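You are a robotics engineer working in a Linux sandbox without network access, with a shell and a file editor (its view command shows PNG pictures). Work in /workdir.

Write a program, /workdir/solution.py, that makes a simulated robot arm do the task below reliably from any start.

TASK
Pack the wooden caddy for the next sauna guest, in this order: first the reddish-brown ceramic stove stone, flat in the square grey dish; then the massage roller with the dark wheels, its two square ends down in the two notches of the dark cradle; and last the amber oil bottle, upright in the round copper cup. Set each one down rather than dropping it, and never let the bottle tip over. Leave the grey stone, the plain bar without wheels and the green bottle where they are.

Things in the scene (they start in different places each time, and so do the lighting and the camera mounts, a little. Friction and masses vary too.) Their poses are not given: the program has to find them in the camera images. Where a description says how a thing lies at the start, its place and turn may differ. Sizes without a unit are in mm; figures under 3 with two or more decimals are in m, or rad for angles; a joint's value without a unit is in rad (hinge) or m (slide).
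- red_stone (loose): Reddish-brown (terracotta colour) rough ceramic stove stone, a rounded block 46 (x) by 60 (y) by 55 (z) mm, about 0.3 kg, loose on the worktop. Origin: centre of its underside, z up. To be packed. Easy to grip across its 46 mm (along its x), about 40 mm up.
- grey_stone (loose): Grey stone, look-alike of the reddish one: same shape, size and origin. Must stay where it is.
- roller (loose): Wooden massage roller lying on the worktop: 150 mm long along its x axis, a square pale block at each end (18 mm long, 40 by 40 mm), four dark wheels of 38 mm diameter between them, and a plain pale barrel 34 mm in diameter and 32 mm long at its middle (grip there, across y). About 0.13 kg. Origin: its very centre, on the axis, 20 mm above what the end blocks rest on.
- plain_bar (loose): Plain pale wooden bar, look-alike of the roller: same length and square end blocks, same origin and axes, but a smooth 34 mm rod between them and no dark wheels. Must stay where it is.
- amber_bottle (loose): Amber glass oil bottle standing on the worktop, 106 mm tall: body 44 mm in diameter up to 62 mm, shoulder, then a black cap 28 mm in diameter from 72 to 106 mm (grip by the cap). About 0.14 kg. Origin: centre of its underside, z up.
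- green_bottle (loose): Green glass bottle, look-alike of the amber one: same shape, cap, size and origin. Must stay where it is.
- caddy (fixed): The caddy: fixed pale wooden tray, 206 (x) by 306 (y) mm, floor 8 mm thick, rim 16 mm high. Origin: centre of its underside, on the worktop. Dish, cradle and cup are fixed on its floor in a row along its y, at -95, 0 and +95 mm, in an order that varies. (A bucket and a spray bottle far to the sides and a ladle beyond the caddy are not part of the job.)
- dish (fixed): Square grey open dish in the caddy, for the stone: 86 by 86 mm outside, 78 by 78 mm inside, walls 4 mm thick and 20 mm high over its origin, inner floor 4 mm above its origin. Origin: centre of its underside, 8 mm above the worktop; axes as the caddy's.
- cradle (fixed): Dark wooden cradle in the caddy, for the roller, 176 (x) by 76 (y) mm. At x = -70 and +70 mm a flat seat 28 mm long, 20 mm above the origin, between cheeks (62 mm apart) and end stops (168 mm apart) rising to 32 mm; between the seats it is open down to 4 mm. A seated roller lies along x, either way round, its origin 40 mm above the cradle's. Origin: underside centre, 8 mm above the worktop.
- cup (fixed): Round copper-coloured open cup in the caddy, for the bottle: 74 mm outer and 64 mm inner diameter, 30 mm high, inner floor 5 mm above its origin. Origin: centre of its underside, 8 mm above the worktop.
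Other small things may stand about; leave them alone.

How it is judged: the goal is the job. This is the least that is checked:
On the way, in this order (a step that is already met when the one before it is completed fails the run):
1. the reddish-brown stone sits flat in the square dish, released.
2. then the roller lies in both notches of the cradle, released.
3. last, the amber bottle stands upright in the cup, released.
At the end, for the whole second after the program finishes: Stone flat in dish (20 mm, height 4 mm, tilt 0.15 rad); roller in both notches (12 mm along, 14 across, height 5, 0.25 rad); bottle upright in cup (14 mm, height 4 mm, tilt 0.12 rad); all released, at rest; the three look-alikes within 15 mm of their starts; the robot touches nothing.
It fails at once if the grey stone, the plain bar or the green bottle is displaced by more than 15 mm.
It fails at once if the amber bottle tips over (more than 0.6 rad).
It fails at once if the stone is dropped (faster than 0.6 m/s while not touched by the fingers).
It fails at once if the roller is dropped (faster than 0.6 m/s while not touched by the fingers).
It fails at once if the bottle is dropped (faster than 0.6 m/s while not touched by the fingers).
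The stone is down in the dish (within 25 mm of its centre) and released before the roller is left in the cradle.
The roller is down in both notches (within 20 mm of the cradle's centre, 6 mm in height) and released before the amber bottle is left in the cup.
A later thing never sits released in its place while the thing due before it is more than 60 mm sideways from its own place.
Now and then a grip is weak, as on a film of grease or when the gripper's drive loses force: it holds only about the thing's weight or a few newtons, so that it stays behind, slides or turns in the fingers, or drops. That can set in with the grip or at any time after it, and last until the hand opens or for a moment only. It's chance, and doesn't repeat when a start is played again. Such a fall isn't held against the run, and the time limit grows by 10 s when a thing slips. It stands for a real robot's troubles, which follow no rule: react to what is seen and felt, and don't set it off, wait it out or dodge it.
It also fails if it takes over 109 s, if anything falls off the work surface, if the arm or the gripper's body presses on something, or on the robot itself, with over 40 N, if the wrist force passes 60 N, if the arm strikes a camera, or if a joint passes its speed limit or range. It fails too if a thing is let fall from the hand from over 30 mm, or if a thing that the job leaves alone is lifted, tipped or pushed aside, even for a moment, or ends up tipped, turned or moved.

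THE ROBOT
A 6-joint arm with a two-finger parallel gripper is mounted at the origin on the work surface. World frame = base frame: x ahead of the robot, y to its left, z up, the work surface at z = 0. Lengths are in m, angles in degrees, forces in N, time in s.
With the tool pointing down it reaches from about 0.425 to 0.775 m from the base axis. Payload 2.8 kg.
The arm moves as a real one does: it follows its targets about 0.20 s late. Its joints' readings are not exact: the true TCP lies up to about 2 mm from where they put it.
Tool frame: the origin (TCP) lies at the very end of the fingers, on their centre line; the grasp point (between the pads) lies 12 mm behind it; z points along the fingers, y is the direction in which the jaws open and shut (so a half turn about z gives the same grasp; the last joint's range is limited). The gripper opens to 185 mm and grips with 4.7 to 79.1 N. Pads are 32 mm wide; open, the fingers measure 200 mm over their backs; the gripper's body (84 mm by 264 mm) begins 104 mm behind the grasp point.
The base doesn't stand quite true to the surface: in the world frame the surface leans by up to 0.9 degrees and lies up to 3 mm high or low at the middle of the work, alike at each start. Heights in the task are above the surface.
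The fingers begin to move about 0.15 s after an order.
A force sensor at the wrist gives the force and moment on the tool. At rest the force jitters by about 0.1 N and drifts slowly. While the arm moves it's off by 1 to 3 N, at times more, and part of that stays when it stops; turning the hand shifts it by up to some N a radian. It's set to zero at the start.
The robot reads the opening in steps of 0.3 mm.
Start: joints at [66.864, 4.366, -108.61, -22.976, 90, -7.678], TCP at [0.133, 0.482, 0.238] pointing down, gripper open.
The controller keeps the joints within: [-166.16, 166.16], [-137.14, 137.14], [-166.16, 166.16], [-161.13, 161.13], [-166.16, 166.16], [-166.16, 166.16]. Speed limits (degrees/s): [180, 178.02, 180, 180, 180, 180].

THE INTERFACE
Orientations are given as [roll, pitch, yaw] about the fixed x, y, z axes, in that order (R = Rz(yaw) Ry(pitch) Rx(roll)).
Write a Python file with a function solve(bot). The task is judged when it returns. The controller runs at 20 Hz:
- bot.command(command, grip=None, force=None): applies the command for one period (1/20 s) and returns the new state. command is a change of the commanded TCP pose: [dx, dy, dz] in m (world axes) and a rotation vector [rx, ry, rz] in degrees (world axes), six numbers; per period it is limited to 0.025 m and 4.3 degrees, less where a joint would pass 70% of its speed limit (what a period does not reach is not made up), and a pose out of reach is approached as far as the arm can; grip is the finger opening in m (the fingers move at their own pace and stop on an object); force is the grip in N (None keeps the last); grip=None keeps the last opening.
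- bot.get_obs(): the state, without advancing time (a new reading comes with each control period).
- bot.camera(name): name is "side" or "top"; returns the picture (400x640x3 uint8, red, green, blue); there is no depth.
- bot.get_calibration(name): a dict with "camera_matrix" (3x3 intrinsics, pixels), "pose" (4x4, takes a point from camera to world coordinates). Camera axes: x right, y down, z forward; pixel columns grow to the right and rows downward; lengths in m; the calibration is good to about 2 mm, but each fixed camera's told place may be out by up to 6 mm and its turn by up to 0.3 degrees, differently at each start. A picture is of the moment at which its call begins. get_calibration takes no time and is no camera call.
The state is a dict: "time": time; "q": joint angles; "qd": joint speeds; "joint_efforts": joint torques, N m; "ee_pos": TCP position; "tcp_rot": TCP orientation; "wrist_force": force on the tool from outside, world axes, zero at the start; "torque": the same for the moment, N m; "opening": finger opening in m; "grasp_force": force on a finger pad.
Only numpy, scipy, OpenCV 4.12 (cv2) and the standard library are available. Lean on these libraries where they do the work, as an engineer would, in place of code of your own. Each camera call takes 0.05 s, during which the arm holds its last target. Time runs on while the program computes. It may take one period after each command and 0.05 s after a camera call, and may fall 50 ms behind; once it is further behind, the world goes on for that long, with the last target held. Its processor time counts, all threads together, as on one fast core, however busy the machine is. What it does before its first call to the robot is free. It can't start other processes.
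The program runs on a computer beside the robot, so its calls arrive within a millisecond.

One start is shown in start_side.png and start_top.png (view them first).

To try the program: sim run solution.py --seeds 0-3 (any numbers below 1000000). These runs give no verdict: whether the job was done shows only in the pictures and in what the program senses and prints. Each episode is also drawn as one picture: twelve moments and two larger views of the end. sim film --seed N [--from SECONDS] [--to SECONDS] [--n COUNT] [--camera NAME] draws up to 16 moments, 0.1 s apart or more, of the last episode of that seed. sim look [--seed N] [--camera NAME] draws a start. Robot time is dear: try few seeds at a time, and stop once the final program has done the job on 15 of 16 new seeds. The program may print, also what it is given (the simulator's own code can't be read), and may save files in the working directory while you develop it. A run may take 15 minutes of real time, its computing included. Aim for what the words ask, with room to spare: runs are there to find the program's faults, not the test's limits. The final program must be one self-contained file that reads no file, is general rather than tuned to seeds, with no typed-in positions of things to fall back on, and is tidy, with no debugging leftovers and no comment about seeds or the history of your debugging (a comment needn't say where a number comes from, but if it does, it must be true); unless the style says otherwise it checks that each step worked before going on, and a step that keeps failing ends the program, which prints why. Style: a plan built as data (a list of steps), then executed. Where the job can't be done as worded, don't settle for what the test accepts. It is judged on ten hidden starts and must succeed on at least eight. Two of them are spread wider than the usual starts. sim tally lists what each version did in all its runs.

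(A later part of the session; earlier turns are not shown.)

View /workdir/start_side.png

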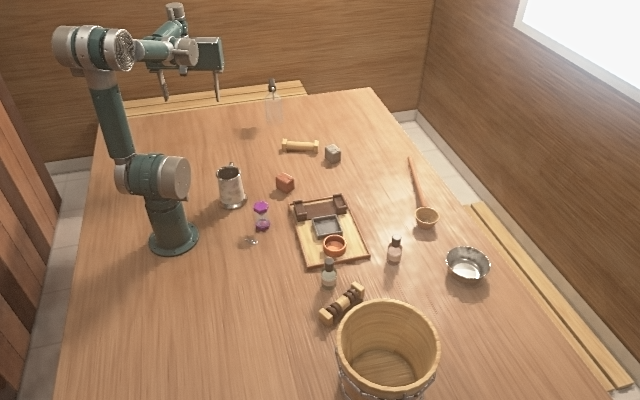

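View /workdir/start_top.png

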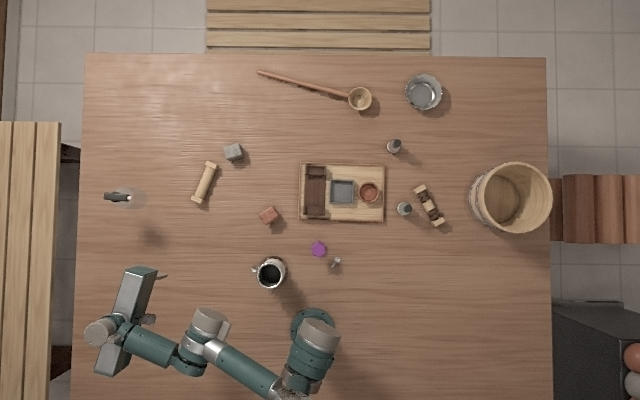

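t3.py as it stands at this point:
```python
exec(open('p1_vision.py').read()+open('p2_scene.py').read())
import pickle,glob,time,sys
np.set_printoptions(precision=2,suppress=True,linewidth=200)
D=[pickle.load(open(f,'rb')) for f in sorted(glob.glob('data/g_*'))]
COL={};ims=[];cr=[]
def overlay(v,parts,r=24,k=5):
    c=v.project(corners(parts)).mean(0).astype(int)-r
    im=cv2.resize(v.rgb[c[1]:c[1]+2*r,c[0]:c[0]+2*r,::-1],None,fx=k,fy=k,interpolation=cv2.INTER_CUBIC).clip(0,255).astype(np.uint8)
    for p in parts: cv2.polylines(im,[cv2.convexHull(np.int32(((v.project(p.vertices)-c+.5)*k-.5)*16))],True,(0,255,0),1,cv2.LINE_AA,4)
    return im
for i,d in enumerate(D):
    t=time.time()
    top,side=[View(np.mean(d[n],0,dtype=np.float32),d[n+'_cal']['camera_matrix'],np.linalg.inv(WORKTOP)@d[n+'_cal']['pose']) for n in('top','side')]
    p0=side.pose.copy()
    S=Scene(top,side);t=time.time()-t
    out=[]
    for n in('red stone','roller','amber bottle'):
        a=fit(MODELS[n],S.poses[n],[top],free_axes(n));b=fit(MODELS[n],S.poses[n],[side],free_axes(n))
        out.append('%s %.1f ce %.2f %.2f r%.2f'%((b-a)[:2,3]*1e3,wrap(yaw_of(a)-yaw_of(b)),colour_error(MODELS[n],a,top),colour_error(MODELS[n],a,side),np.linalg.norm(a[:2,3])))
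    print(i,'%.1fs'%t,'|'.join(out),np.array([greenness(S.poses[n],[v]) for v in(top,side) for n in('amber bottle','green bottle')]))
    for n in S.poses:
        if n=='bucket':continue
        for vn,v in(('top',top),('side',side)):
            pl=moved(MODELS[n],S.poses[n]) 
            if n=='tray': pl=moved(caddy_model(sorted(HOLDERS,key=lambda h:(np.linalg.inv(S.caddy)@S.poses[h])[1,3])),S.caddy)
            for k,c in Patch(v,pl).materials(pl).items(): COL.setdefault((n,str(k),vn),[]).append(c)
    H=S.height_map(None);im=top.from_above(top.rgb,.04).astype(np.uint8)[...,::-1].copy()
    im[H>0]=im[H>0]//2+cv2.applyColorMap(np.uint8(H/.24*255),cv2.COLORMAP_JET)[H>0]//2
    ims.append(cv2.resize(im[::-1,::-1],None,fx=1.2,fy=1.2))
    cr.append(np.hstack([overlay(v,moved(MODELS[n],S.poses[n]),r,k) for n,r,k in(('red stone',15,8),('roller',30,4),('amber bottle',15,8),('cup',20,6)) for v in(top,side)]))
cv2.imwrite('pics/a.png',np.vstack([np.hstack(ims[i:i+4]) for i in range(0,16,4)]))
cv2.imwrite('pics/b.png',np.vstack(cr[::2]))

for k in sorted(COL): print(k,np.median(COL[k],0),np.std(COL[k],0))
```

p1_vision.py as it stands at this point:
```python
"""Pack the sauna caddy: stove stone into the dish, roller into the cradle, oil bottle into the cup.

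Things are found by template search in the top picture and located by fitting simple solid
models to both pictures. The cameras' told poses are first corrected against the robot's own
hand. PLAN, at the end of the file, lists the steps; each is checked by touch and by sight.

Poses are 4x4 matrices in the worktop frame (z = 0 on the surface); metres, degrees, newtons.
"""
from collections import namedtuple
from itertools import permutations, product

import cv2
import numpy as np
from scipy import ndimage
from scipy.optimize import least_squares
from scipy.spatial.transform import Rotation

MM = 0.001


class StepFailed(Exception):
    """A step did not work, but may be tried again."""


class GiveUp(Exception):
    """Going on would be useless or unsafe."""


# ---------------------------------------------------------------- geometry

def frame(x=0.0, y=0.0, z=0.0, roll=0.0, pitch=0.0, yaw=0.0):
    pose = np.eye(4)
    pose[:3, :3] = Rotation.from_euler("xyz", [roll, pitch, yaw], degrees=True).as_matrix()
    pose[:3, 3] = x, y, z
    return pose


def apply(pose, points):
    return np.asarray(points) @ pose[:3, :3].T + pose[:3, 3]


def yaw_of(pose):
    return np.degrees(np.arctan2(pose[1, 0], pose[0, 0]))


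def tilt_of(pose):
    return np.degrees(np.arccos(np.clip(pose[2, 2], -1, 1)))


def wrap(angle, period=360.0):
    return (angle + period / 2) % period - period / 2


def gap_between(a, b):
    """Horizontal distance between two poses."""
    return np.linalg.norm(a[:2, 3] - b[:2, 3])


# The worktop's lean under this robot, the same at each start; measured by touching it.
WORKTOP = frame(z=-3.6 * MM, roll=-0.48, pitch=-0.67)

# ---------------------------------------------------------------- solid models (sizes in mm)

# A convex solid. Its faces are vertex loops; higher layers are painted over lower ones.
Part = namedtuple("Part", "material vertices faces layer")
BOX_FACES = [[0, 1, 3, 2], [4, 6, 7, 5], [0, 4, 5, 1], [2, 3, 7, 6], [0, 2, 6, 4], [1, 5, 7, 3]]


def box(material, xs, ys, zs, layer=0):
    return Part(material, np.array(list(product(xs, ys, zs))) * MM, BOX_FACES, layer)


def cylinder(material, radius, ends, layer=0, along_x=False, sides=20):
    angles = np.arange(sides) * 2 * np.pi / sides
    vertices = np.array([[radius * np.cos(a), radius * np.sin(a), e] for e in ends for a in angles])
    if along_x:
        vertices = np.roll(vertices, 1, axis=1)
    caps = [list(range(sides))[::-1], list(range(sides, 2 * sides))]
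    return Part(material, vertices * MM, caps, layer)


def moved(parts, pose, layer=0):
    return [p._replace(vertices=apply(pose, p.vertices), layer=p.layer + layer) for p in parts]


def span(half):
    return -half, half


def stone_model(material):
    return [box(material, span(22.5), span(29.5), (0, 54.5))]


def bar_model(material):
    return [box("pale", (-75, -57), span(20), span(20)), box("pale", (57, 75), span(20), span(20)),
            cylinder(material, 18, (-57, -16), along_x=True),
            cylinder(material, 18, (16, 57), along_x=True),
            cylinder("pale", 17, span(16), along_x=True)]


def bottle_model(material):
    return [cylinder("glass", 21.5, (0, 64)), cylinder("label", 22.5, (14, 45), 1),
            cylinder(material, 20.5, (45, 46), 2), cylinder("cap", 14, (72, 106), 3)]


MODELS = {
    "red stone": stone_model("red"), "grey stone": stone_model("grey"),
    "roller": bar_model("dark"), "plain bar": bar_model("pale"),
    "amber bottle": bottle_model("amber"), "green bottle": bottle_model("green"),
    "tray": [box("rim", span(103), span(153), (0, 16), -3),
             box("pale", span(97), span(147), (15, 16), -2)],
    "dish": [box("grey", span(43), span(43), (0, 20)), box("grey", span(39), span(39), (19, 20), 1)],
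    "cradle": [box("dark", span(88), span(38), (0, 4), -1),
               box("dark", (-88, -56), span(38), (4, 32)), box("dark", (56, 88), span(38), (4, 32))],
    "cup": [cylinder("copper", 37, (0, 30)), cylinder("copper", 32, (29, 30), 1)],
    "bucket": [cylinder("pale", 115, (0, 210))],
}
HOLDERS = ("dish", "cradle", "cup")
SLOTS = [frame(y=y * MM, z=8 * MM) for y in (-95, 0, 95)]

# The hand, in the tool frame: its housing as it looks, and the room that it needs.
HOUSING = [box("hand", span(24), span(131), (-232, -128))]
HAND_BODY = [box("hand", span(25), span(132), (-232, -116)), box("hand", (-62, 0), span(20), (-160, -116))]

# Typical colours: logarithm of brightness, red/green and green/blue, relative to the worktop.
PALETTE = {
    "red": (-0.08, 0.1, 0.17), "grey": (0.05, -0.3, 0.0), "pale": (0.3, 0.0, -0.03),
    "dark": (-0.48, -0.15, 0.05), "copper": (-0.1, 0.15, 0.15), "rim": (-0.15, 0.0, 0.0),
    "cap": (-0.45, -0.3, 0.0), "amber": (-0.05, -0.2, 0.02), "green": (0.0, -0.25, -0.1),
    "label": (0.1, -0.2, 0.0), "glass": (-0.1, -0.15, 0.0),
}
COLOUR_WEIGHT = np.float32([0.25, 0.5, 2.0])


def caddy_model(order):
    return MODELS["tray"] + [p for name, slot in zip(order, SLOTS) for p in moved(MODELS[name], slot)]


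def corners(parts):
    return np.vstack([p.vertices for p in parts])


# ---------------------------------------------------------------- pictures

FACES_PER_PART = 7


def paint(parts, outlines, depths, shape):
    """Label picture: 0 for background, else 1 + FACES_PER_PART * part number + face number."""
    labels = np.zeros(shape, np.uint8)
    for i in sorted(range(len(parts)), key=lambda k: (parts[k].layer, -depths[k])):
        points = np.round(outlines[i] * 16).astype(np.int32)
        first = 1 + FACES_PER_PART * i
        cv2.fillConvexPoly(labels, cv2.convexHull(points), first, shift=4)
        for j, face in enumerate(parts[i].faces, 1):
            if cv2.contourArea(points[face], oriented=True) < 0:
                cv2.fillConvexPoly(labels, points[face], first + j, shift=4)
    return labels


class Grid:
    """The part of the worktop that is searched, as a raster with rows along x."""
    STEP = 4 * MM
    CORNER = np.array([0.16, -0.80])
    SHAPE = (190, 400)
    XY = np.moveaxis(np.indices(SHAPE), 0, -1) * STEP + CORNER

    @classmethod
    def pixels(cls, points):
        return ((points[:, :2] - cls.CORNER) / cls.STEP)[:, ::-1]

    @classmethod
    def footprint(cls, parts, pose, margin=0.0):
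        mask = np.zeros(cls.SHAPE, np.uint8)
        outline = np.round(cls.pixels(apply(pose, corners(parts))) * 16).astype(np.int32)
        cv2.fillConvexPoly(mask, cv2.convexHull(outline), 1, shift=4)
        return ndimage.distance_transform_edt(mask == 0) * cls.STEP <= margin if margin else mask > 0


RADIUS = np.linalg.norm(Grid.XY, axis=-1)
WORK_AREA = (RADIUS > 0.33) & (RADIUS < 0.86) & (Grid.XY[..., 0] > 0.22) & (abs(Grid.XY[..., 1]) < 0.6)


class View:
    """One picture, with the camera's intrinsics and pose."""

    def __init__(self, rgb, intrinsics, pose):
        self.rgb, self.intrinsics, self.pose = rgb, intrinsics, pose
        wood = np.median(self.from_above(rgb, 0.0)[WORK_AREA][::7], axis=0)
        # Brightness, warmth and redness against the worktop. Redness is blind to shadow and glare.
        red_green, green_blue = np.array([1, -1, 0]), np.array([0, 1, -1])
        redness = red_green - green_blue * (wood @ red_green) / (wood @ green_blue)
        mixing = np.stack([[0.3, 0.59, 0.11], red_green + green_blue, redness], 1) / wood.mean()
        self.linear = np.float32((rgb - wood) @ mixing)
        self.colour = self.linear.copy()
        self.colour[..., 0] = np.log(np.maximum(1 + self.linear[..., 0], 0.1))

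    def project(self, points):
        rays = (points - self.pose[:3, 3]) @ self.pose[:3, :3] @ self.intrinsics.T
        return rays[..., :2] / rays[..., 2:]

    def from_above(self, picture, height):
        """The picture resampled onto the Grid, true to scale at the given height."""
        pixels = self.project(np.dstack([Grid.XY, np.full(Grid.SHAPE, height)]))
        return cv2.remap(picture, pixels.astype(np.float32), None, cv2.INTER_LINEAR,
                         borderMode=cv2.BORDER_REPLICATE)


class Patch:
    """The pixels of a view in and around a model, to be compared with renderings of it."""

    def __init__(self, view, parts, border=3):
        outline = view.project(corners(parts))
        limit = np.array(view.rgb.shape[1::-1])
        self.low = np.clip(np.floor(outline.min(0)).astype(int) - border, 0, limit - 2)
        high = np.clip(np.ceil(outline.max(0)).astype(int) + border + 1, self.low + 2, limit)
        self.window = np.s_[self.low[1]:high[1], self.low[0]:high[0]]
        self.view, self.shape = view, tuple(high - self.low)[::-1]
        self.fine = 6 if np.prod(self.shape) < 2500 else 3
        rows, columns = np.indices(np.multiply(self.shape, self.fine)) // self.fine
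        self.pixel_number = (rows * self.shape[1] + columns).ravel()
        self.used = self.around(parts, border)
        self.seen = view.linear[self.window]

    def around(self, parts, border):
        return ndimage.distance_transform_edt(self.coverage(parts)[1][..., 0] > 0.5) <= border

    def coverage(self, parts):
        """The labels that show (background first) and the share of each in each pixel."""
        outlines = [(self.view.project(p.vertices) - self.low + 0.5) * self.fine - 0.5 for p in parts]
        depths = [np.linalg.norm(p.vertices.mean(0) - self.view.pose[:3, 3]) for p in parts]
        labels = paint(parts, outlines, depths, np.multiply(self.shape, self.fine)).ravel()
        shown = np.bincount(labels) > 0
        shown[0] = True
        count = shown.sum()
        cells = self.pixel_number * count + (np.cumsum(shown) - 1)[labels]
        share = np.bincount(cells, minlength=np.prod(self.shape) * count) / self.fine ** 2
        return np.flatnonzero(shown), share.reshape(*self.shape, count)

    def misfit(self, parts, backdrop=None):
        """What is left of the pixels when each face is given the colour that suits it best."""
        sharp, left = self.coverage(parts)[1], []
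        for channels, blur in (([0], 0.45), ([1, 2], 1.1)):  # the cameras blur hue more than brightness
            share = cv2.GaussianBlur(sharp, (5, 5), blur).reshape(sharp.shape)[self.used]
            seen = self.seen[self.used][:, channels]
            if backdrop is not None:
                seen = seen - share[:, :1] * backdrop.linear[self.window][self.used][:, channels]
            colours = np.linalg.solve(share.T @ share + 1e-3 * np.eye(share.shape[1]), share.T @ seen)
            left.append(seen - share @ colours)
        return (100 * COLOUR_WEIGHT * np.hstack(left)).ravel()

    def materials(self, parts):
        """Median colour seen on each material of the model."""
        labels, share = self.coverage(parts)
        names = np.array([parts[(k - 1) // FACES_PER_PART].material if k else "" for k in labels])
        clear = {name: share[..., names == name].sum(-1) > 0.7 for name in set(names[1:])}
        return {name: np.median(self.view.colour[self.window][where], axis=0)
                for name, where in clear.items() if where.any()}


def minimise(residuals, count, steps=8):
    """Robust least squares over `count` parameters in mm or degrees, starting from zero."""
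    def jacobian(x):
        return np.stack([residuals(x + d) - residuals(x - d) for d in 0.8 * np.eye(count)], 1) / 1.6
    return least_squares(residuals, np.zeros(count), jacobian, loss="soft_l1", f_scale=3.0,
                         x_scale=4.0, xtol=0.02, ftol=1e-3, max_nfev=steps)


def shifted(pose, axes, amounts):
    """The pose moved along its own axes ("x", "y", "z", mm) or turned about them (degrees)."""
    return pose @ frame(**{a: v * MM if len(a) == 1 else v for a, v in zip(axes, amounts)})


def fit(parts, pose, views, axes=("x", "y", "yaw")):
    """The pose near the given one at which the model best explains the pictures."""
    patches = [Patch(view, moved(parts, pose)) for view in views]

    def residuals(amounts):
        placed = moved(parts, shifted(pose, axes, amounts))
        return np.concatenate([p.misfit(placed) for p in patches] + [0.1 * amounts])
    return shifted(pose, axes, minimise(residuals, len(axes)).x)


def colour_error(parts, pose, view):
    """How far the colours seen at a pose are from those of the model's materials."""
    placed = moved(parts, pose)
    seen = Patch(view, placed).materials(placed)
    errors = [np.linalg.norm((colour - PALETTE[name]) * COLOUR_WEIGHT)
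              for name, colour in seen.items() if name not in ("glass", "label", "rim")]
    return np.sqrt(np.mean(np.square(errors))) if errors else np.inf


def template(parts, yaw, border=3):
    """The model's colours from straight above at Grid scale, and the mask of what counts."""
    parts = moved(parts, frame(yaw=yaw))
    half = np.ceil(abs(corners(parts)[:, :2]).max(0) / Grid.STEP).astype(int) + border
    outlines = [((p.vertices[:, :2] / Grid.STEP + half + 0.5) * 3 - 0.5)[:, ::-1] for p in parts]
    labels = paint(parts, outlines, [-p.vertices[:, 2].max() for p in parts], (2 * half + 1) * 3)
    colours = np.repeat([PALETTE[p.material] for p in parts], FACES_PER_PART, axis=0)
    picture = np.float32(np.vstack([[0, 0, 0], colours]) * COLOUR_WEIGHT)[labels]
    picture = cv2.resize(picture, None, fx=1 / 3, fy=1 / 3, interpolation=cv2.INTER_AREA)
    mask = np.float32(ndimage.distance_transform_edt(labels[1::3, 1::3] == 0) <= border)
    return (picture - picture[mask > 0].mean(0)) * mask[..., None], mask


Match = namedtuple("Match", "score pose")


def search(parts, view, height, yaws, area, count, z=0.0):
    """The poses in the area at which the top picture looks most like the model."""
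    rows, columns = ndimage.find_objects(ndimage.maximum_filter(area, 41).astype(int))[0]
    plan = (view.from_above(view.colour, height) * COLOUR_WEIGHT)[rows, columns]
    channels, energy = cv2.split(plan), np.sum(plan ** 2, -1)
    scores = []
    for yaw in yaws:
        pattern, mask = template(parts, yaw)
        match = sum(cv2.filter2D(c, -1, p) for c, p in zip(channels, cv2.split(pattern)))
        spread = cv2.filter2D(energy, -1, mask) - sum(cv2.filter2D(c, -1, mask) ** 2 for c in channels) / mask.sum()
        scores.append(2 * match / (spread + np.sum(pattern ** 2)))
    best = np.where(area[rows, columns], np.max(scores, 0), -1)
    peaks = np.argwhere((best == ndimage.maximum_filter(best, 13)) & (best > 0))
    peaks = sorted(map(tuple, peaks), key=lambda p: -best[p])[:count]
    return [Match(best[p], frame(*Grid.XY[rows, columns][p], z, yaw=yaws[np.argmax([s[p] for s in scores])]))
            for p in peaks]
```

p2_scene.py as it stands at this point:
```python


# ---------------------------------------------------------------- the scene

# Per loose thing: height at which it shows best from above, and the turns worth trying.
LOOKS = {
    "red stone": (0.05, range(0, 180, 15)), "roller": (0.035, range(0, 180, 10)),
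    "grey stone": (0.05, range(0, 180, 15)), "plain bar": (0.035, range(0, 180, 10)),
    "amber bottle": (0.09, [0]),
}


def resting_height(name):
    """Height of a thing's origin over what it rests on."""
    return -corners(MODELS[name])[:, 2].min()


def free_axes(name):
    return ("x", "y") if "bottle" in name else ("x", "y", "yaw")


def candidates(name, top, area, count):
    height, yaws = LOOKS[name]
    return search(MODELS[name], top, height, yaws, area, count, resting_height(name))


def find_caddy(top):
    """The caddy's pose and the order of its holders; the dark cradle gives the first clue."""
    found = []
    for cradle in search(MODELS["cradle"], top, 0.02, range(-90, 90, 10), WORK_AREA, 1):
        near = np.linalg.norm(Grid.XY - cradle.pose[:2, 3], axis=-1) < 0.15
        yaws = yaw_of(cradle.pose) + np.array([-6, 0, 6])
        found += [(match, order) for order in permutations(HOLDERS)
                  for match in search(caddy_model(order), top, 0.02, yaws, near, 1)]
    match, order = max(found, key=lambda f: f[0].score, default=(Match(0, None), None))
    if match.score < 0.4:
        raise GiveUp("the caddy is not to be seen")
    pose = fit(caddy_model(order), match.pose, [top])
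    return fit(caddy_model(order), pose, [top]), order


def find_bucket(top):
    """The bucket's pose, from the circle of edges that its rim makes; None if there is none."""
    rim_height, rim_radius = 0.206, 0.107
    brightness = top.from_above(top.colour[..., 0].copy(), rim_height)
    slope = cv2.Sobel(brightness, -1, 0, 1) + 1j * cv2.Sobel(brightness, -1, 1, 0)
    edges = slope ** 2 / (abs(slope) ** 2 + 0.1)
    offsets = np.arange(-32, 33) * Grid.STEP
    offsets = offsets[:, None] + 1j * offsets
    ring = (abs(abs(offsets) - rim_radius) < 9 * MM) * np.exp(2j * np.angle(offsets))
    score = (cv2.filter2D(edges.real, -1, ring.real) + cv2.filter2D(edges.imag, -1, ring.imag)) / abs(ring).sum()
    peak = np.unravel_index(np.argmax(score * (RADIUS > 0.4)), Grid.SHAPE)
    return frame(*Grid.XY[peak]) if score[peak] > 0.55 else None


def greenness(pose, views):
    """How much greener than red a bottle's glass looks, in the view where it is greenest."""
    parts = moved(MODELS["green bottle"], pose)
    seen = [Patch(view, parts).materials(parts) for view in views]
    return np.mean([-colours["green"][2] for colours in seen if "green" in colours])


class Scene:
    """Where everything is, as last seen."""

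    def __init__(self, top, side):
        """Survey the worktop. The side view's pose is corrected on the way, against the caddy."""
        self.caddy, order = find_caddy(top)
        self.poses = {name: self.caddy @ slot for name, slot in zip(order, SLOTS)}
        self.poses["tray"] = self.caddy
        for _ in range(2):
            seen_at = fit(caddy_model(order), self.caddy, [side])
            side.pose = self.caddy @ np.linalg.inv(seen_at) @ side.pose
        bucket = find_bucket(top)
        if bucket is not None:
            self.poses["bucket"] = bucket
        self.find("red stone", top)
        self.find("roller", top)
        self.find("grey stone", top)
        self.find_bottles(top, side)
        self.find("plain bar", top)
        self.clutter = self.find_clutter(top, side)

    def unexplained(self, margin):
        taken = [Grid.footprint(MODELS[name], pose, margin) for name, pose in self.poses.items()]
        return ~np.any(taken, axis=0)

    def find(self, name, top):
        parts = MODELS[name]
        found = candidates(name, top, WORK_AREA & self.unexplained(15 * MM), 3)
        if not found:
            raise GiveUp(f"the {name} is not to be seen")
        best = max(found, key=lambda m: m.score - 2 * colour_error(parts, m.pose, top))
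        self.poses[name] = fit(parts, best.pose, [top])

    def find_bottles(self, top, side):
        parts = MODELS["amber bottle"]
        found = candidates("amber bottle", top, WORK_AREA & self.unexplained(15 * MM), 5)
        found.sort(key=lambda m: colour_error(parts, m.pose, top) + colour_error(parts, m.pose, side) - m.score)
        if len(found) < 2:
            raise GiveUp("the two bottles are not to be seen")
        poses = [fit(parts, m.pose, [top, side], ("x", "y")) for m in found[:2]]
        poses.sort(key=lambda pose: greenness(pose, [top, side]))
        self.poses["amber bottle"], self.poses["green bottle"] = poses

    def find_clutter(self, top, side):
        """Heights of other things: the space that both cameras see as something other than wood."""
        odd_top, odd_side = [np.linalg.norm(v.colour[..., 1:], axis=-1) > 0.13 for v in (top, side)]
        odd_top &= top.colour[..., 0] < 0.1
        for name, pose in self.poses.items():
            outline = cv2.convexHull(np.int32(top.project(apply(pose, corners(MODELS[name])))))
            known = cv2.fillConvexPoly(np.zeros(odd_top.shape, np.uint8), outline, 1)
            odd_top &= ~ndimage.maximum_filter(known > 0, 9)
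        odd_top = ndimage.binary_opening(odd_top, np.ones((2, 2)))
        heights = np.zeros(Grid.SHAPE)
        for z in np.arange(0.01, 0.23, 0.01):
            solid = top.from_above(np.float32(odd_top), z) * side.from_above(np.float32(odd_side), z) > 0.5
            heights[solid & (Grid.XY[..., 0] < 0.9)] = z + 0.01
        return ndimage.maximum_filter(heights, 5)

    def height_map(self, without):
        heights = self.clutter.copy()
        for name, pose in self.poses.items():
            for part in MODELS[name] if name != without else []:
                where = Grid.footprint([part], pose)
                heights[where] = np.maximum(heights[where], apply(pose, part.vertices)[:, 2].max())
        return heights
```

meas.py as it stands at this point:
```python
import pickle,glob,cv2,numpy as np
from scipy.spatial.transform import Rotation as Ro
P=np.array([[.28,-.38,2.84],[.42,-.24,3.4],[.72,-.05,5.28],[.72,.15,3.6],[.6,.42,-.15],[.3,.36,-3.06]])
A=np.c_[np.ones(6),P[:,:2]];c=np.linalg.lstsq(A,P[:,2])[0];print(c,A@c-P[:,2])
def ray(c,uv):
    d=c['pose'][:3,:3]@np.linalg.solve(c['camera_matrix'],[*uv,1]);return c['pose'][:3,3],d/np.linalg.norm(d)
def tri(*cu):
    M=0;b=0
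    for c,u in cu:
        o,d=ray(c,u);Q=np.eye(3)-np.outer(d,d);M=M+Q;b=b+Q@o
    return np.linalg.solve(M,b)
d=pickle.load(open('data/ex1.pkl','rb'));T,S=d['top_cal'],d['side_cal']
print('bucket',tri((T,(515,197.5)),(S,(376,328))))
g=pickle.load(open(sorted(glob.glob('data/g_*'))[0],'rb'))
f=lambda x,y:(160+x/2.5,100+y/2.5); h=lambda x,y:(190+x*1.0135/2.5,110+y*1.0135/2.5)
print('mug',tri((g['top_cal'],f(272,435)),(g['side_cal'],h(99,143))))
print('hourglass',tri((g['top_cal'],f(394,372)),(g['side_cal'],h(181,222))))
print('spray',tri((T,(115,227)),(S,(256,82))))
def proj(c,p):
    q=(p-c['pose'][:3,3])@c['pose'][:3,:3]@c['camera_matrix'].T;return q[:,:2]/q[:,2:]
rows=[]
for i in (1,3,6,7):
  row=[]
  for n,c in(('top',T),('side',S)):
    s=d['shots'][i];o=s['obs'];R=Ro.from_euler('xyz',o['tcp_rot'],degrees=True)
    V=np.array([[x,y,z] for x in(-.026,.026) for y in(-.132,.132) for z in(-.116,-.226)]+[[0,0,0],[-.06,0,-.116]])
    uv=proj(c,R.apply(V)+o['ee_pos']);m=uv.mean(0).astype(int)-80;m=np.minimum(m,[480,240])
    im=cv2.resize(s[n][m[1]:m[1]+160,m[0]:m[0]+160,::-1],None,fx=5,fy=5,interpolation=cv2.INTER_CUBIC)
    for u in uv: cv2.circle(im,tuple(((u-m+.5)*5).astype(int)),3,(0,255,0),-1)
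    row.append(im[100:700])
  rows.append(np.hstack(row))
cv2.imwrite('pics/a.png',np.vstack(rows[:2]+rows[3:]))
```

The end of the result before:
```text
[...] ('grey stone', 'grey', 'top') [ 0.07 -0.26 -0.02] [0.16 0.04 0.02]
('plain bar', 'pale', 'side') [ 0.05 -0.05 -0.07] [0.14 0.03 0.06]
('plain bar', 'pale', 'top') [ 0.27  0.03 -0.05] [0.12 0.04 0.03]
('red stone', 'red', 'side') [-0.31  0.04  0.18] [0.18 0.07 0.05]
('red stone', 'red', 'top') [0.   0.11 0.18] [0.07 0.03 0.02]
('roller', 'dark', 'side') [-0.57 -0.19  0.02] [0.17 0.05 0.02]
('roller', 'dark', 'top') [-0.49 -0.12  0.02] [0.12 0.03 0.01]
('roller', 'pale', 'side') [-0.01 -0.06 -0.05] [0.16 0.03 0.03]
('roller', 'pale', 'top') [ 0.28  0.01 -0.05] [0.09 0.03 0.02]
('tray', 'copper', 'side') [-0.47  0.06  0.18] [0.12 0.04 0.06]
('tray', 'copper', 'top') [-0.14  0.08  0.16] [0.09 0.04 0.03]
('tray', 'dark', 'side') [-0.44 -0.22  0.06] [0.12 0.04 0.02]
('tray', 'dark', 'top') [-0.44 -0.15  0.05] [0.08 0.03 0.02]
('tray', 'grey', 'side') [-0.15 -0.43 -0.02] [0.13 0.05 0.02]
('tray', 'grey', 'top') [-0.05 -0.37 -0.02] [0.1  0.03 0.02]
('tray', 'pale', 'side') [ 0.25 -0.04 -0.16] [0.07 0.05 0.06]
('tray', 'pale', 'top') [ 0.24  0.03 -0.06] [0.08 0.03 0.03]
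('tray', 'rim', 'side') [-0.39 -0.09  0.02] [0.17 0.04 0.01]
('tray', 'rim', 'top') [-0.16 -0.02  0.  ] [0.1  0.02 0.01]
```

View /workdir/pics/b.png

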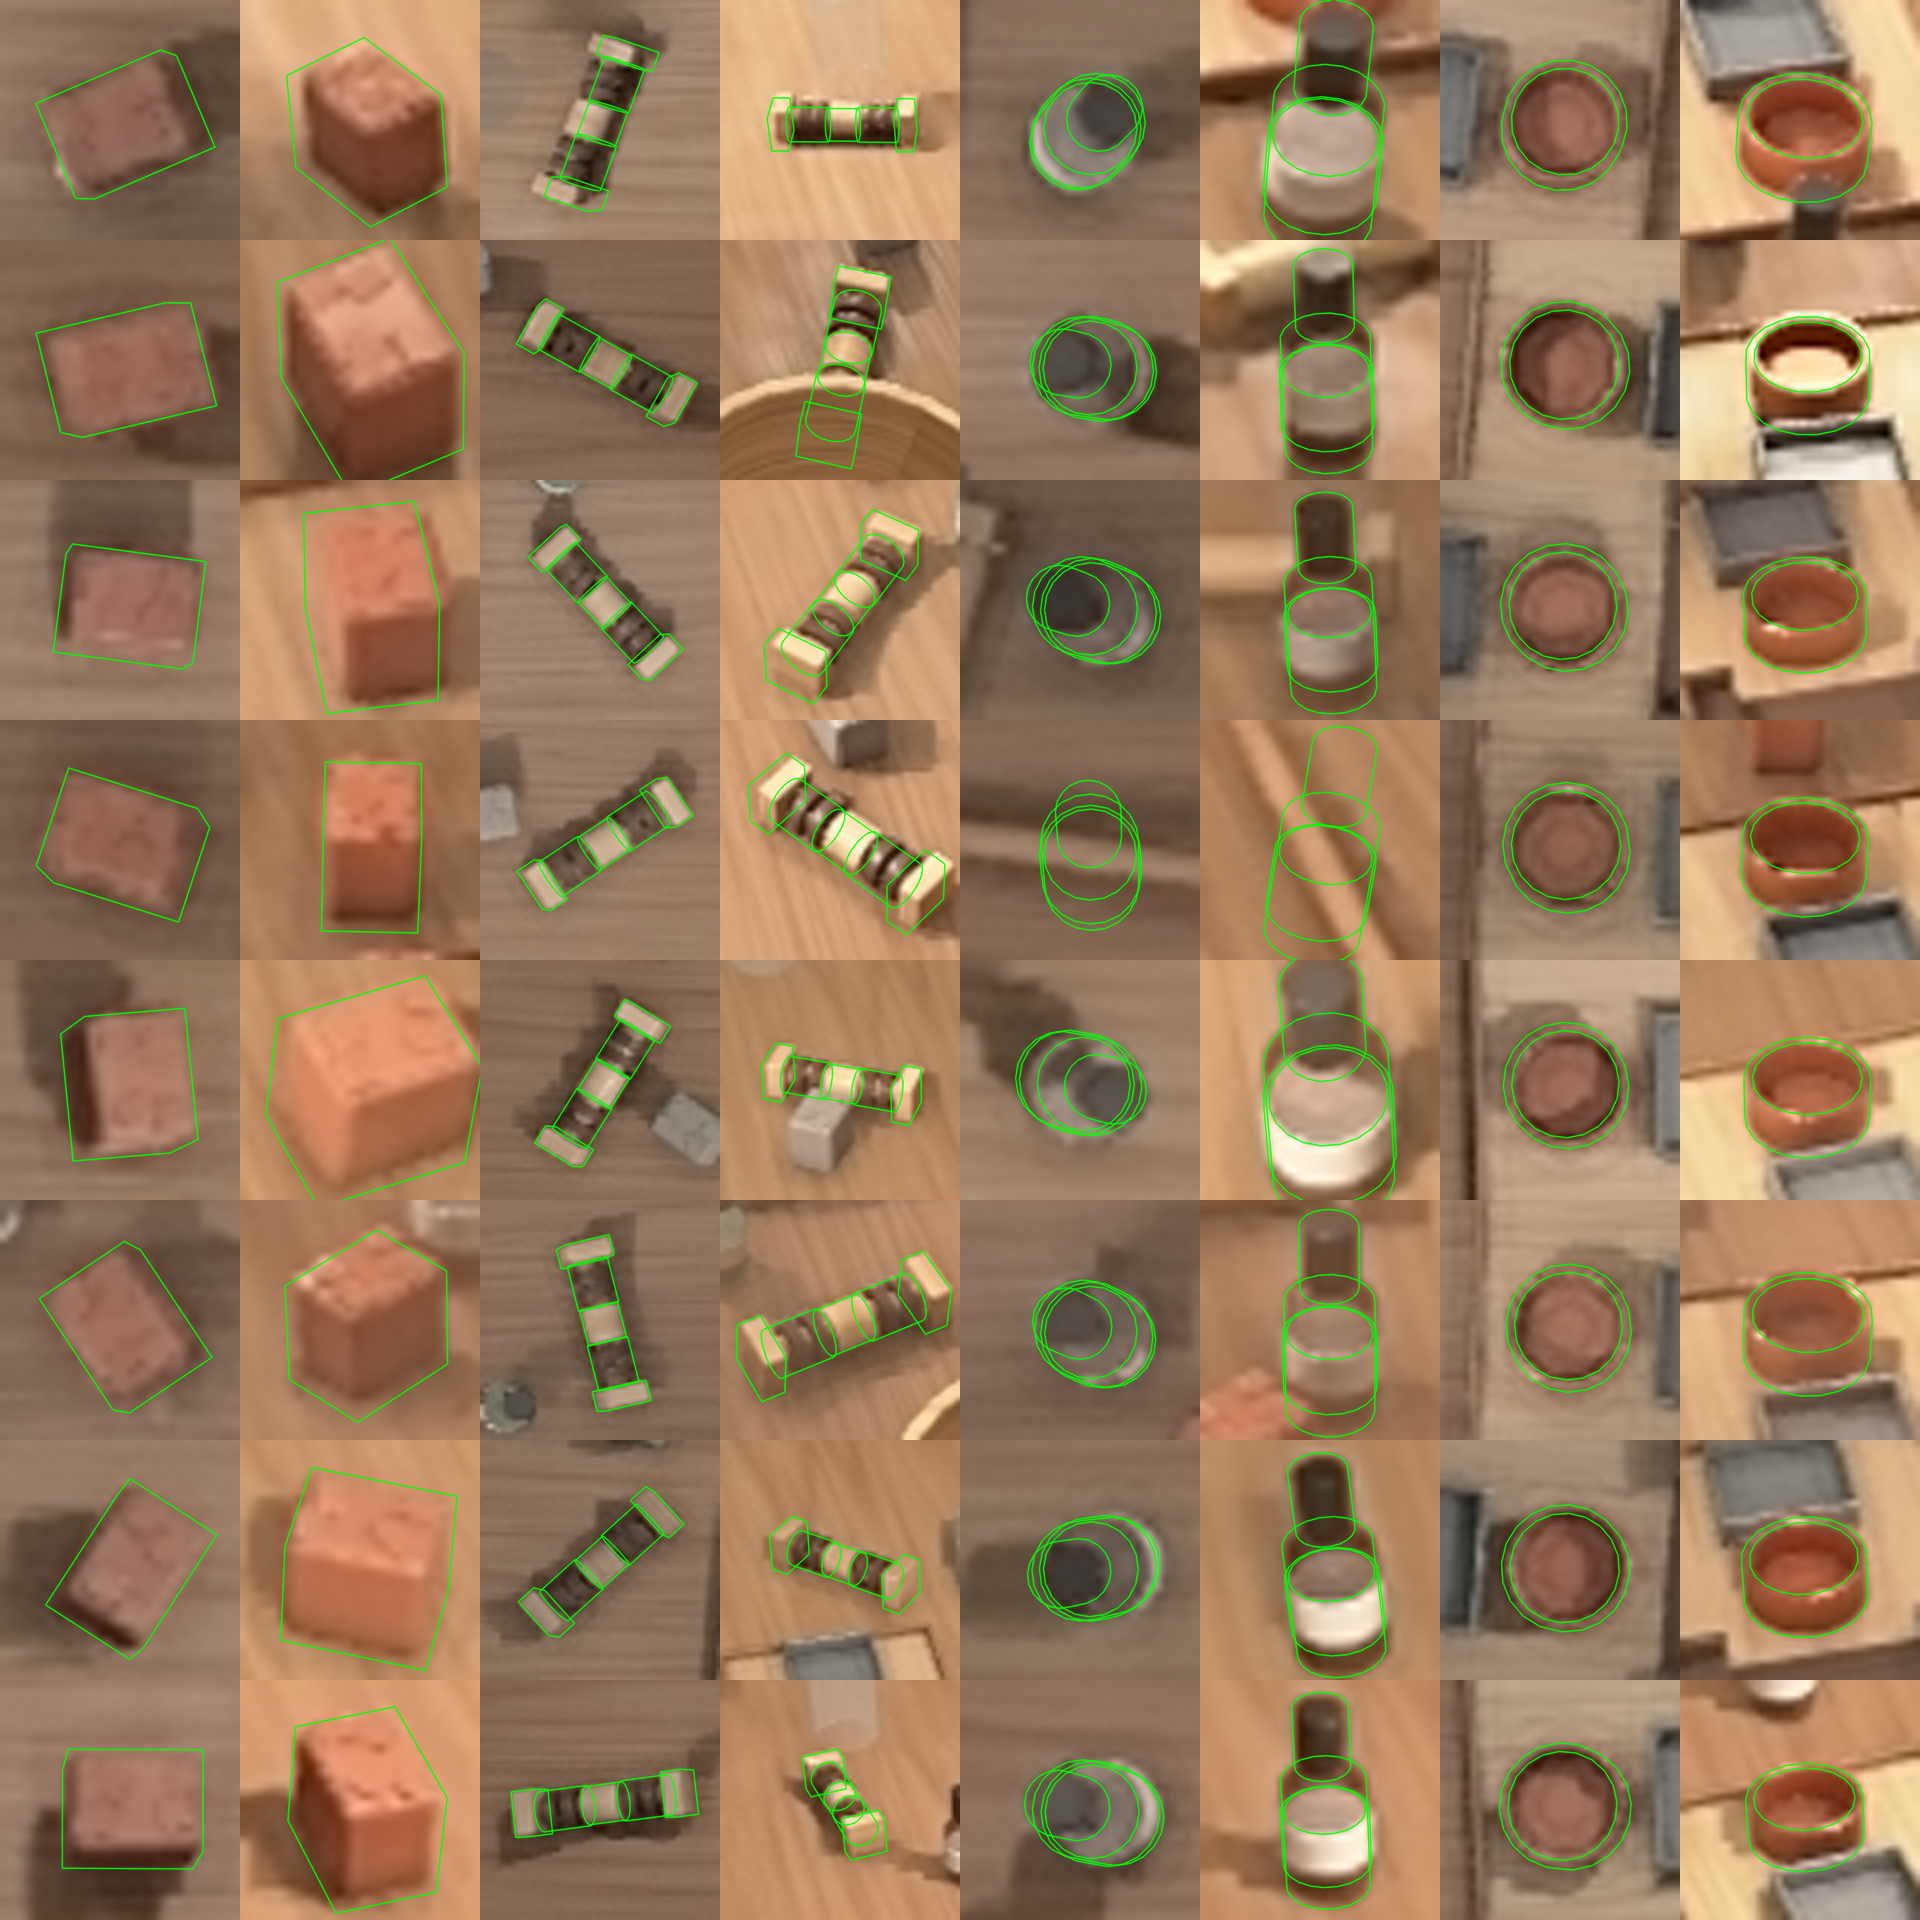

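```bash
cd /workdir; python3 - <<'E'
s=open('p1_vision.py').read()
a=s.index('PALETTE = {');b=s.index('COLOUR_WEIGHT =')
s=s[:a]+'''PALETTE = {
    "red": (0.0, 0.11, 0.18), "grey": (0.0, -0.3, -0.02), "pale": (0.27, 0.02, -0.05),
    "dark": (-0.47, -0.14, 0.035), "copper": (-0.14, 0.08, 0.16), "rim": (-0.16, -0.02, 0.0),
    "cap": (-0.5, -0.28, 0.0), "amber": (-0.1, -0.21, 0.02), "green": (-0.05, -0.26, -0.07),
    "label": (0.0, -0.16, 0.0), "glass": (-0.25, -0.08, 0.0),
}
'''+s[b:]
s=s.replace("# Typical colours: logarithm of brightness, red/green and green/blue, relative to the worktop.","# Typical colours relative to the worktop: log brightness, warmth, redness (see View).")
s=s.replace("span(22.5), span(29.5), (0, 54.5)","span(22), span(29), (0, 54)")
s=s.replace('''        self.seen = view.linear[self.window]
''','''        self.seen = view.linear[self.window]
        u, v = np.meshgrid(*[np.linspace(-1, 1, n) for n in self.shape[::-1]])
        self.shading = np.dstack([u, v, u * u, u * v, v * v])
''')
s=s.replace('''            seen = self.seen[self.used][:, channels]
''','''            share = np.hstack([share, share[:, :1] * self.shading[self.used]])
            seen = self.seen[self.used][:, channels]
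''')
s=s.replace('''def fit(parts, pose, views, axes=("x", "y", "yaw")):''','''def fit(parts, pose, views, axes=("x", "y", "yaw")):''')
s=s.replace("def misfit(self, parts, backdrop=None):","def misfit(self, parts):").replace('''            if backdrop is not None:
                seen = seen - share[:, :1] * backdrop.linear[self.window][self.used][:, channels]
''','''            seen = seen - share[:, :1] * self.view.backdrop[self.window][self.used][:, channels]
''').replace('''        self.colour = self.linear.copy()
''','''        self.backdrop = np.zeros_like(self.linear)  # what is known to lie behind the things sought
        self.colour = self.linear.copy()
''').replace('''    def from_above(''','''    def silhouette(self, parts, margin):
        """Mask of the pixels within `margin` pixels of the model's outline."""
        outline = cv2.convexHull(np.int32(np.round(self.project(corners(parts)))))
        mask = cv2.fillConvexPoly(np.zeros(self.rgb.shape[:2], np.uint8), outline, 1)
        return cv2.dilate(mask, np.ones((2 * margin + 1,) * 2)) > 0

    def from_above(''')
open('p1_vision.py','w').write(s)
s=open('p2_scene.py').read()
s=s.replace('"amber bottle": (0.09, [0]),','"amber bottle": (0.085, [0]), "green bottle": (0.085, [0]),')
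a=s.index('def greenness');b=s.index('class Scene');s=s[:a]+s[b:]
a=s.index('        self.find("red');b=s.index('        self.clutter');s=s[:a]+'''        for name in ("red stone", "grey stone", "green bottle", "amber bottle", "roller", "plain bar"):
            self.find(name, top, side)
'''+s[b:]
a=s.index('    def find(self');b=s.index('        heights = np.zeros');s=s[:a]+'''    def find(self, name, top, side):
        parts = MODELS[name]
        found = candidates(name, top, WORK_AREA & self.unexplained(15 * MM), 3)
        merit = [m.score - 2 * colour_error(parts, m.pose, top) - colour_error(parts, m.pose, side) for m in found]
        DBG(name,found,merit)
        if not found:
            raise GiveUp(f"the {name} is not to be seen")
        self.poses[name] = fit(parts, found[np.argmax(merit)].pose, [top, side], free_axes(name))

    def find_clutter(self, top, side):
        """Heights of other things: the space that both cameras see as something other than wood."""
        odd_top, odd_side = [(v.colour[..., 1] < -0.2) | (abs(v.colour[..., 2]) > 0.1) for v in (top, side)]
        odd_top &= top.colour[..., 0] < 0.15
        for name, pose in self.poses.items():
            odd_top &= ~top.silhouette(moved(MODELS[name], pose), 5)
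        odd_top = ndimage.binary_opening(odd_top, np.ones((2, 2)))
'''+s[b:]
open('p2_scene.py','w').write(s)
s=open('t3.py').read()
s=s.replace(",np.array([greenness(S.poses[n],[v]) for v in(top,side) for n in('amber bottle','green bottle')])","").replace("COL={};","COL={};M={}\ndef DBG(n,f,m): o=np.argsort(m)[::-1]; M.setdefault(n,[]).append((f[o[0]].score,m[o[0]],m[o[1]] if len(o)>1 else -1))\n").replace("for k in sorted(COL):","for k in M: print(k);print(np.array(M[k]).T)\nfor k in sorted(COL):\n  if 'bottle' in k[0]:")
open('t3.py','w').write(s)
E
OPENBLAS_NUM_THREADS=1 python3 t3.py
python3 - <<'E'
import pickle,numpy as np
from scipy.optimize import least_squares
np.set_printoptions(precision=4,suppress=True,linewidth=200)
L=pickle.load(open('data/ex1.pkl','rb'))['log']
q=np.radians([o['q'] for p,o in L]);e=np.array([o['ee_pos'] for p,o in L]);t=np.array([o['time'] for p,o in L]);op=np.array([o['opening'] for p,o in L])
k=abs(q[:,4]-np.pi/2)<.01;q=q[k];E=e[k]
r=E[:,0]*np.cos(q[:,0])+E[:,1]*np.sin(q[:,0])
a1=q[:,1];a2=a1-q[:,2];a3=a2+q[:,3]
print(np.degrees(a3[::100]))
A=np.block([[np.c_[np.sin(a1),np.sin(a2),np.sin(a3),np.cos(a3),0*a1]],[np.c_[np.cos(a1),np.cos(a2),np.cos(a3),-np.sin(a3),1+0*a1]]])
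c,res=np.linalg.lstsq(A,np.r_[r,E[:,2]])[:2];print(c,res)
i=np.argmax(op<.18);print(op[i-4:i+36])
print([round(float(o['wrist_force'][2]),1) for p,o in L[:700:6]])
E
```

View /workdir/pics/a.png

```text
0 5.6s [ 4.23 -1.12] 7.2 ce 0.04 0.18 r0.47|[ 4.29 -4.14] -0.4 ce 0.07 0.08 r0.65|[2.08 3.91] 0.0 ce 0.10 0.20 r0.61
1 5.6s [ 0.55 -1.31] 0.4 ce 0.04 0.12 r0.54|[ 3.32 -0.48] -1.4 ce 0.03 0.11 r0.69|[-2.9 -1.9] 0.0 ce 0.11 0.15 r0.65
2 5.8s [-1.19 -0.71] 2.9 ce 0.04 0.09 r0.48|[0.5  2.08] 0.6 ce 0.04 0.14 r0.66|[2.33 6.2 ] 0.0 ce 0.03 0.10 r0.51
3 5.1s [4.19 3.51] -4.2 ce 0.05 0.23 r0.53|[3.54 4.46] 0.9 ce 0.04 0.08 r0.69|[ 0. -0.] 0.0 ce 0.08 0.04 r0.61
4 4.8s [ 4.02 -2.7 ] -1.2 ce 0.06 0.06 r0.53|[ 2.7  -0.44] -0.3 ce 0.03 0.05 r0.53|[ 0.34 -4.28] 0.0 ce 0.10 0.16 r0.54
5 5.7s [1.49 5.81] 0.8 ce 0.07 0.24 r0.61|[-0.19  2.  ] -2.1 ce 0.08 0.12 r0.64|[0.94 2.22] 0.0 ce 0.03 0.12 r0.51
6 5.7s [0.8  0.38] -1.1 ce 0.02 0.12 r0.63|[ 6.99 -2.63] -1.4 ce 0.07 0.07 r0.52|[0.48 0.17] 0.0 ce 0.09 0.14 r0.49
7 4.6s [0.79 1.92] -2.3 ce 0.03 0.11 r0.68|[ 0.64 -1.  ] -0.4 ce 0.06 0.10 r0.51|[-0.17  0.52] 0.0 ce 0.03 0.09 r0.50
8 5.0s [3.25 2.84] -3.3 ce 0.05 0.06 r0.70|[3.26 0.76] 1.7 ce 0.04 0.03 r0.56|[ 1.69 -1.1 ] 0.0 ce 0.10 0.17 r0.34
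9 6.1s [ 3.48 -4.86] -0.3 ce 0.02 0.12 r0.51|[ 8.02 -3.14] 2.4 ce 0.06 0.13 r0.68|[3.53 1.38] 0.0 ce 0.04 0.04 r0.66
10 4.9s [2.07 4.69] -1.2 ce 0.01 0.14 r0.49|[2.23 0.85] -0.1 ce 0.04 0.07 r0.60|[0.39 3.82] 0.0 ce 0.03 0.04 r0.58
11 4.4s [3.33 7.31] 0.4 ce 0.03 0.06 r0.43|[3.47 5.54] -0.5 ce 0.05 0.06 r0.63|[0.08 0.17] 0.0 ce 0.07 0.12 r0.64
12 4.1s [-0.15  1.95] 0.3 ce 0.03 0.09 r0.61|[1.52 1.23] 1.0 ce 0.08 0.10 r0.60|[1.57 3.61] 0.0 ce 0.07 0.13 r0.45
13 4.0s [ 0.77 -1.41] 10.9 ce 0.07 0.22 r0.65|[ 1.64 -0.05] 0.3 ce 0.05 0.08 r0.56|[ 1.8  -0.75] 0.0 ce 0.07 0.11 r0.57
14 4.5s [3.35 3.27] 0.1 ce 0.03 0.10 r0.67|[-2.6  -2.42] -0.4 ce 0.07 0.12 r0.65|[-0.47  5.69] 0.0 ce 0.03 0.09 r0.62
15 6.0s [2.12 0.46] -0.1 ce 0.07 0.19 r0.58|[-0.74  0.77] 0.7 ce 0.04 0.07 r0.53|[1.68 2.64] 0.0 ce 0.03 0.08 r0.49
red stone
[[ 0.83  0.9   0.87  0.84  0.87  0.74  0.88  0.79  0.79  0.87  0.87  0.86  0.79  0.76  0.75  0.87]
 [ 0.58  0.69  0.68  0.52  0.71  0.35  0.72  0.61  0.63  0.71  0.71  0.73  0.64  0.42  0.59  0.55]
 [-0.8  -0.73 -0.96 -0.86 -0.9  -0.77 -0.9  -0.99 -0.86 -0.94 -0.99 -0.91 -0.92 -0.87 -0.83 -0.92]]
grey stone
[[0.65 0.57 0.51 0.46 0.52 0.65 0.54 0.58 0.62 0.52 0.62 0.62 0.55 0.59 0.54 0.7 ]
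 [0.49 0.37 0.31 0.28 0.29 0.54 0.33 0.44 0.48 0.26 0.46 0.37 0.38 0.4  0.42 0.59]
 [0.25 0.11 0.2  0.12 0.1  0.22 0.24 0.27 0.26 0.15 0.19 0.23 0.09 0.29 0.28 0.33]]
green bottle
[[ 0.53  0.55  0.55  0.51  0.49  0.55  0.53  0.55  0.52  0.59  0.53  0.52  0.66  0.58  0.6   0.61]
 [ 0.16  0.1   0.26  0.08 -0.03  0.22  0.19  0.21  0.12  0.29  0.21  0.18  0.12  0.31  0.21  0.24]
 [ 0.05  0.04  0.17 -0.   -0.12  0.12 -0.11  0.09 -0.02  0.15  0.05 -0.04  0.07 -0.04  0.02  0.14]]
amber bottle
[[0.51 0.41 0.71 0.5  0.44 0.66 0.46 0.64 0.54 0.69 0.64 0.52 0.74 0.55 0.56 0.68]
 [0.1  0.1  0.55 0.3  0.09 0.5  0.15 0.48 0.17 0.56 0.52 0.26 0.48 0.31 0.41 0.52]
 [0.05 0.09 0.2  0.15 0.07 0.23 0.08 0.14 0.1  0.09 0.11 0.1  0.19 0.24 0.12 0.15]]
roller
[[0.52 0.69 0.79 0.79 0.71 0.62 0.7  0.7  0.63 0.68 0.78 0.46 0.79 0.8  0.65 0.66]
 [0.27 0.51 0.57 0.64 0.61 0.35 0.48 0.48 0.52 0.44 0.64 0.15 0.53 0.62 0.38 0.5 ]
 [0.1  0.07 0.35 0.33 0.14 0.14 0.22 0.23 0.08 0.1  0.17 0.06 0.19 0.28 0.14 0.01]]
plain bar
[[ 0.54  0.71  0.56  0.59  0.65  0.65  0.76  0.71  0.56  0.51  0.65  0.39  0.46  0.66  0.68  0.68]
 [ 0.33  0.53  0.35  0.37  0.4   0.22  0.66  0.44  0.02  0.27  0.4   0.2   0.19  0.52  0.27  0.51]
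 [ 0.03  0.14  0.03  0.01  0.06  0.06  0.1  -0.03  0.02 -0.02  0.02  0.1   0.18  0.01  0.04  0.06]]
('amber bottle', 'amber', 'side') [-0.11 -0.19  0.02] [0.18 0.09 0.02]
('amber bottle', 'amber', 'top') [-0.17 -0.17  0.01] [0.12 0.07 0.01]
('amber bottle', 'cap', 'side') [-0.63 -0.26  0.  ] [0.49 0.13 0.02]
('amber bottle', 'cap', 'top') [-0.45 -0.22  0.  ] [0.16 0.07 0.01]
('amber bottle', 'glass', 'side') [-0.48 -0.16  0.02] [0.36 0.06 0.02]
('amber bottle', 'glass', 'top') [-0.06 -0.05 -0.01] [0.2 0.1 0. ]
('amber bottle', 'label', 'side') [-0.21 -0.19  0.01] [0.38 0.08 0.03]
('amber bottle', 'label', 'top') [-0.02 -0.14  0.  ] [0.15 0.08 0.01]
('green bottle', 'cap', 'side') [-0.74 -0.3  -0.01] [0.21 0.05 0.01]
('green bottle', 'cap', 'top') [-0.51 -0.29 -0.04] [0.17 0.04 0.03]
('green bottle', 'glass', 'side') [-0.63 -0.21 -0.05] [0.16 0.06 0.05]
('green bottle', 'green', 'side') [ 0.   -0.3  -0.12] [0.12 0.09 0.1 ]
('green bottle', 'green', 'top') [-0.05 -0.23 -0.08] [0.12 0.05 0.06]
('green bottle', 'label', 'side') [-0.17 -0.23 -0.03] [0.21 0.05 0.03]
('green bottle', 'label', 'top') [-0.11 -0.17 -0.03] [0.18 0.04 0.03]
[90.112  90.0051 89.7751 89.9549 89.8628 89.7294 90.5548 89.8915 90.0487 89.6984 89.9114 89.8131 90.1754]
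[0.3639 0.2775 0.2123 0.2796 0.2636] [0.]
[0.1847 0.1847 0.1847 0.1806 0.1728 0.1641 0.1551 0.1457 0.1363 0.127  0.1176 0.1083 0.0989 0.0892 0.0799 0.0705 0.0612 0.0518 0.0424 0.0331 0.0234 0.014  0.0056 0.0019 0.0006 0.0006 0.0006 0.0006
 0.0006 0.0006 0.0006 0.0006 0.0006 0.0006 0.0006 0.0006 0.0006 0.0006 0.0006 0.0006]
[0.0, -0.7, -0.4, 0.2, -0.9, -0.1, -0.0, 0.1, 0.1, -0.1, 0.4, 0.3, 0.0, -0.7, -0.3, 0.1, -0.0, 0.1, -0.1, 0.1, -0.0, 0.0, 0.1, 0.2, 0.0, 0.1, 0.2, -0.2, -0.5, 0.2, 0.5, 0.2, -0.1, -0.0, -0.1, 0.0, -0.1, 0.3, 0.8, -0.3, -0.4, -0.2, -0.3, -0.2, -0.1, -0.2, -0.3, -0.3, -0.8, -0.1, -0.3, -0.1, 0.1, -0.8, -0.2, -0.4, -1.0, -1.4, 0.7, 0.2, 0.2, -0.0, 0.0, -0.1, -0.4, -0.0, -0.2, -0.0, 0.0, 0.1, 0.2, 0.3, 0.1, 0.0, 0.2, 0.1, 0.2, 0.1, 0.1, 0.6, 0.2, -0.5, 0.2, -0.4, -0.9, 0.0, 1.4, 0.1, -1.0, -0.1, 0.2, 0.1, 0.2, 0.3, 0.3, 0.3, 0.1, 0.3, 8.5, -1.2, 0.0, 0.8, -0.3, -0.1, 0.9, -0.1, 0.1, 0.3, 0.9, -0.2, -1.0, 0.2, 0.0, 0.1, 0.1, 0.0, 0.1]
```

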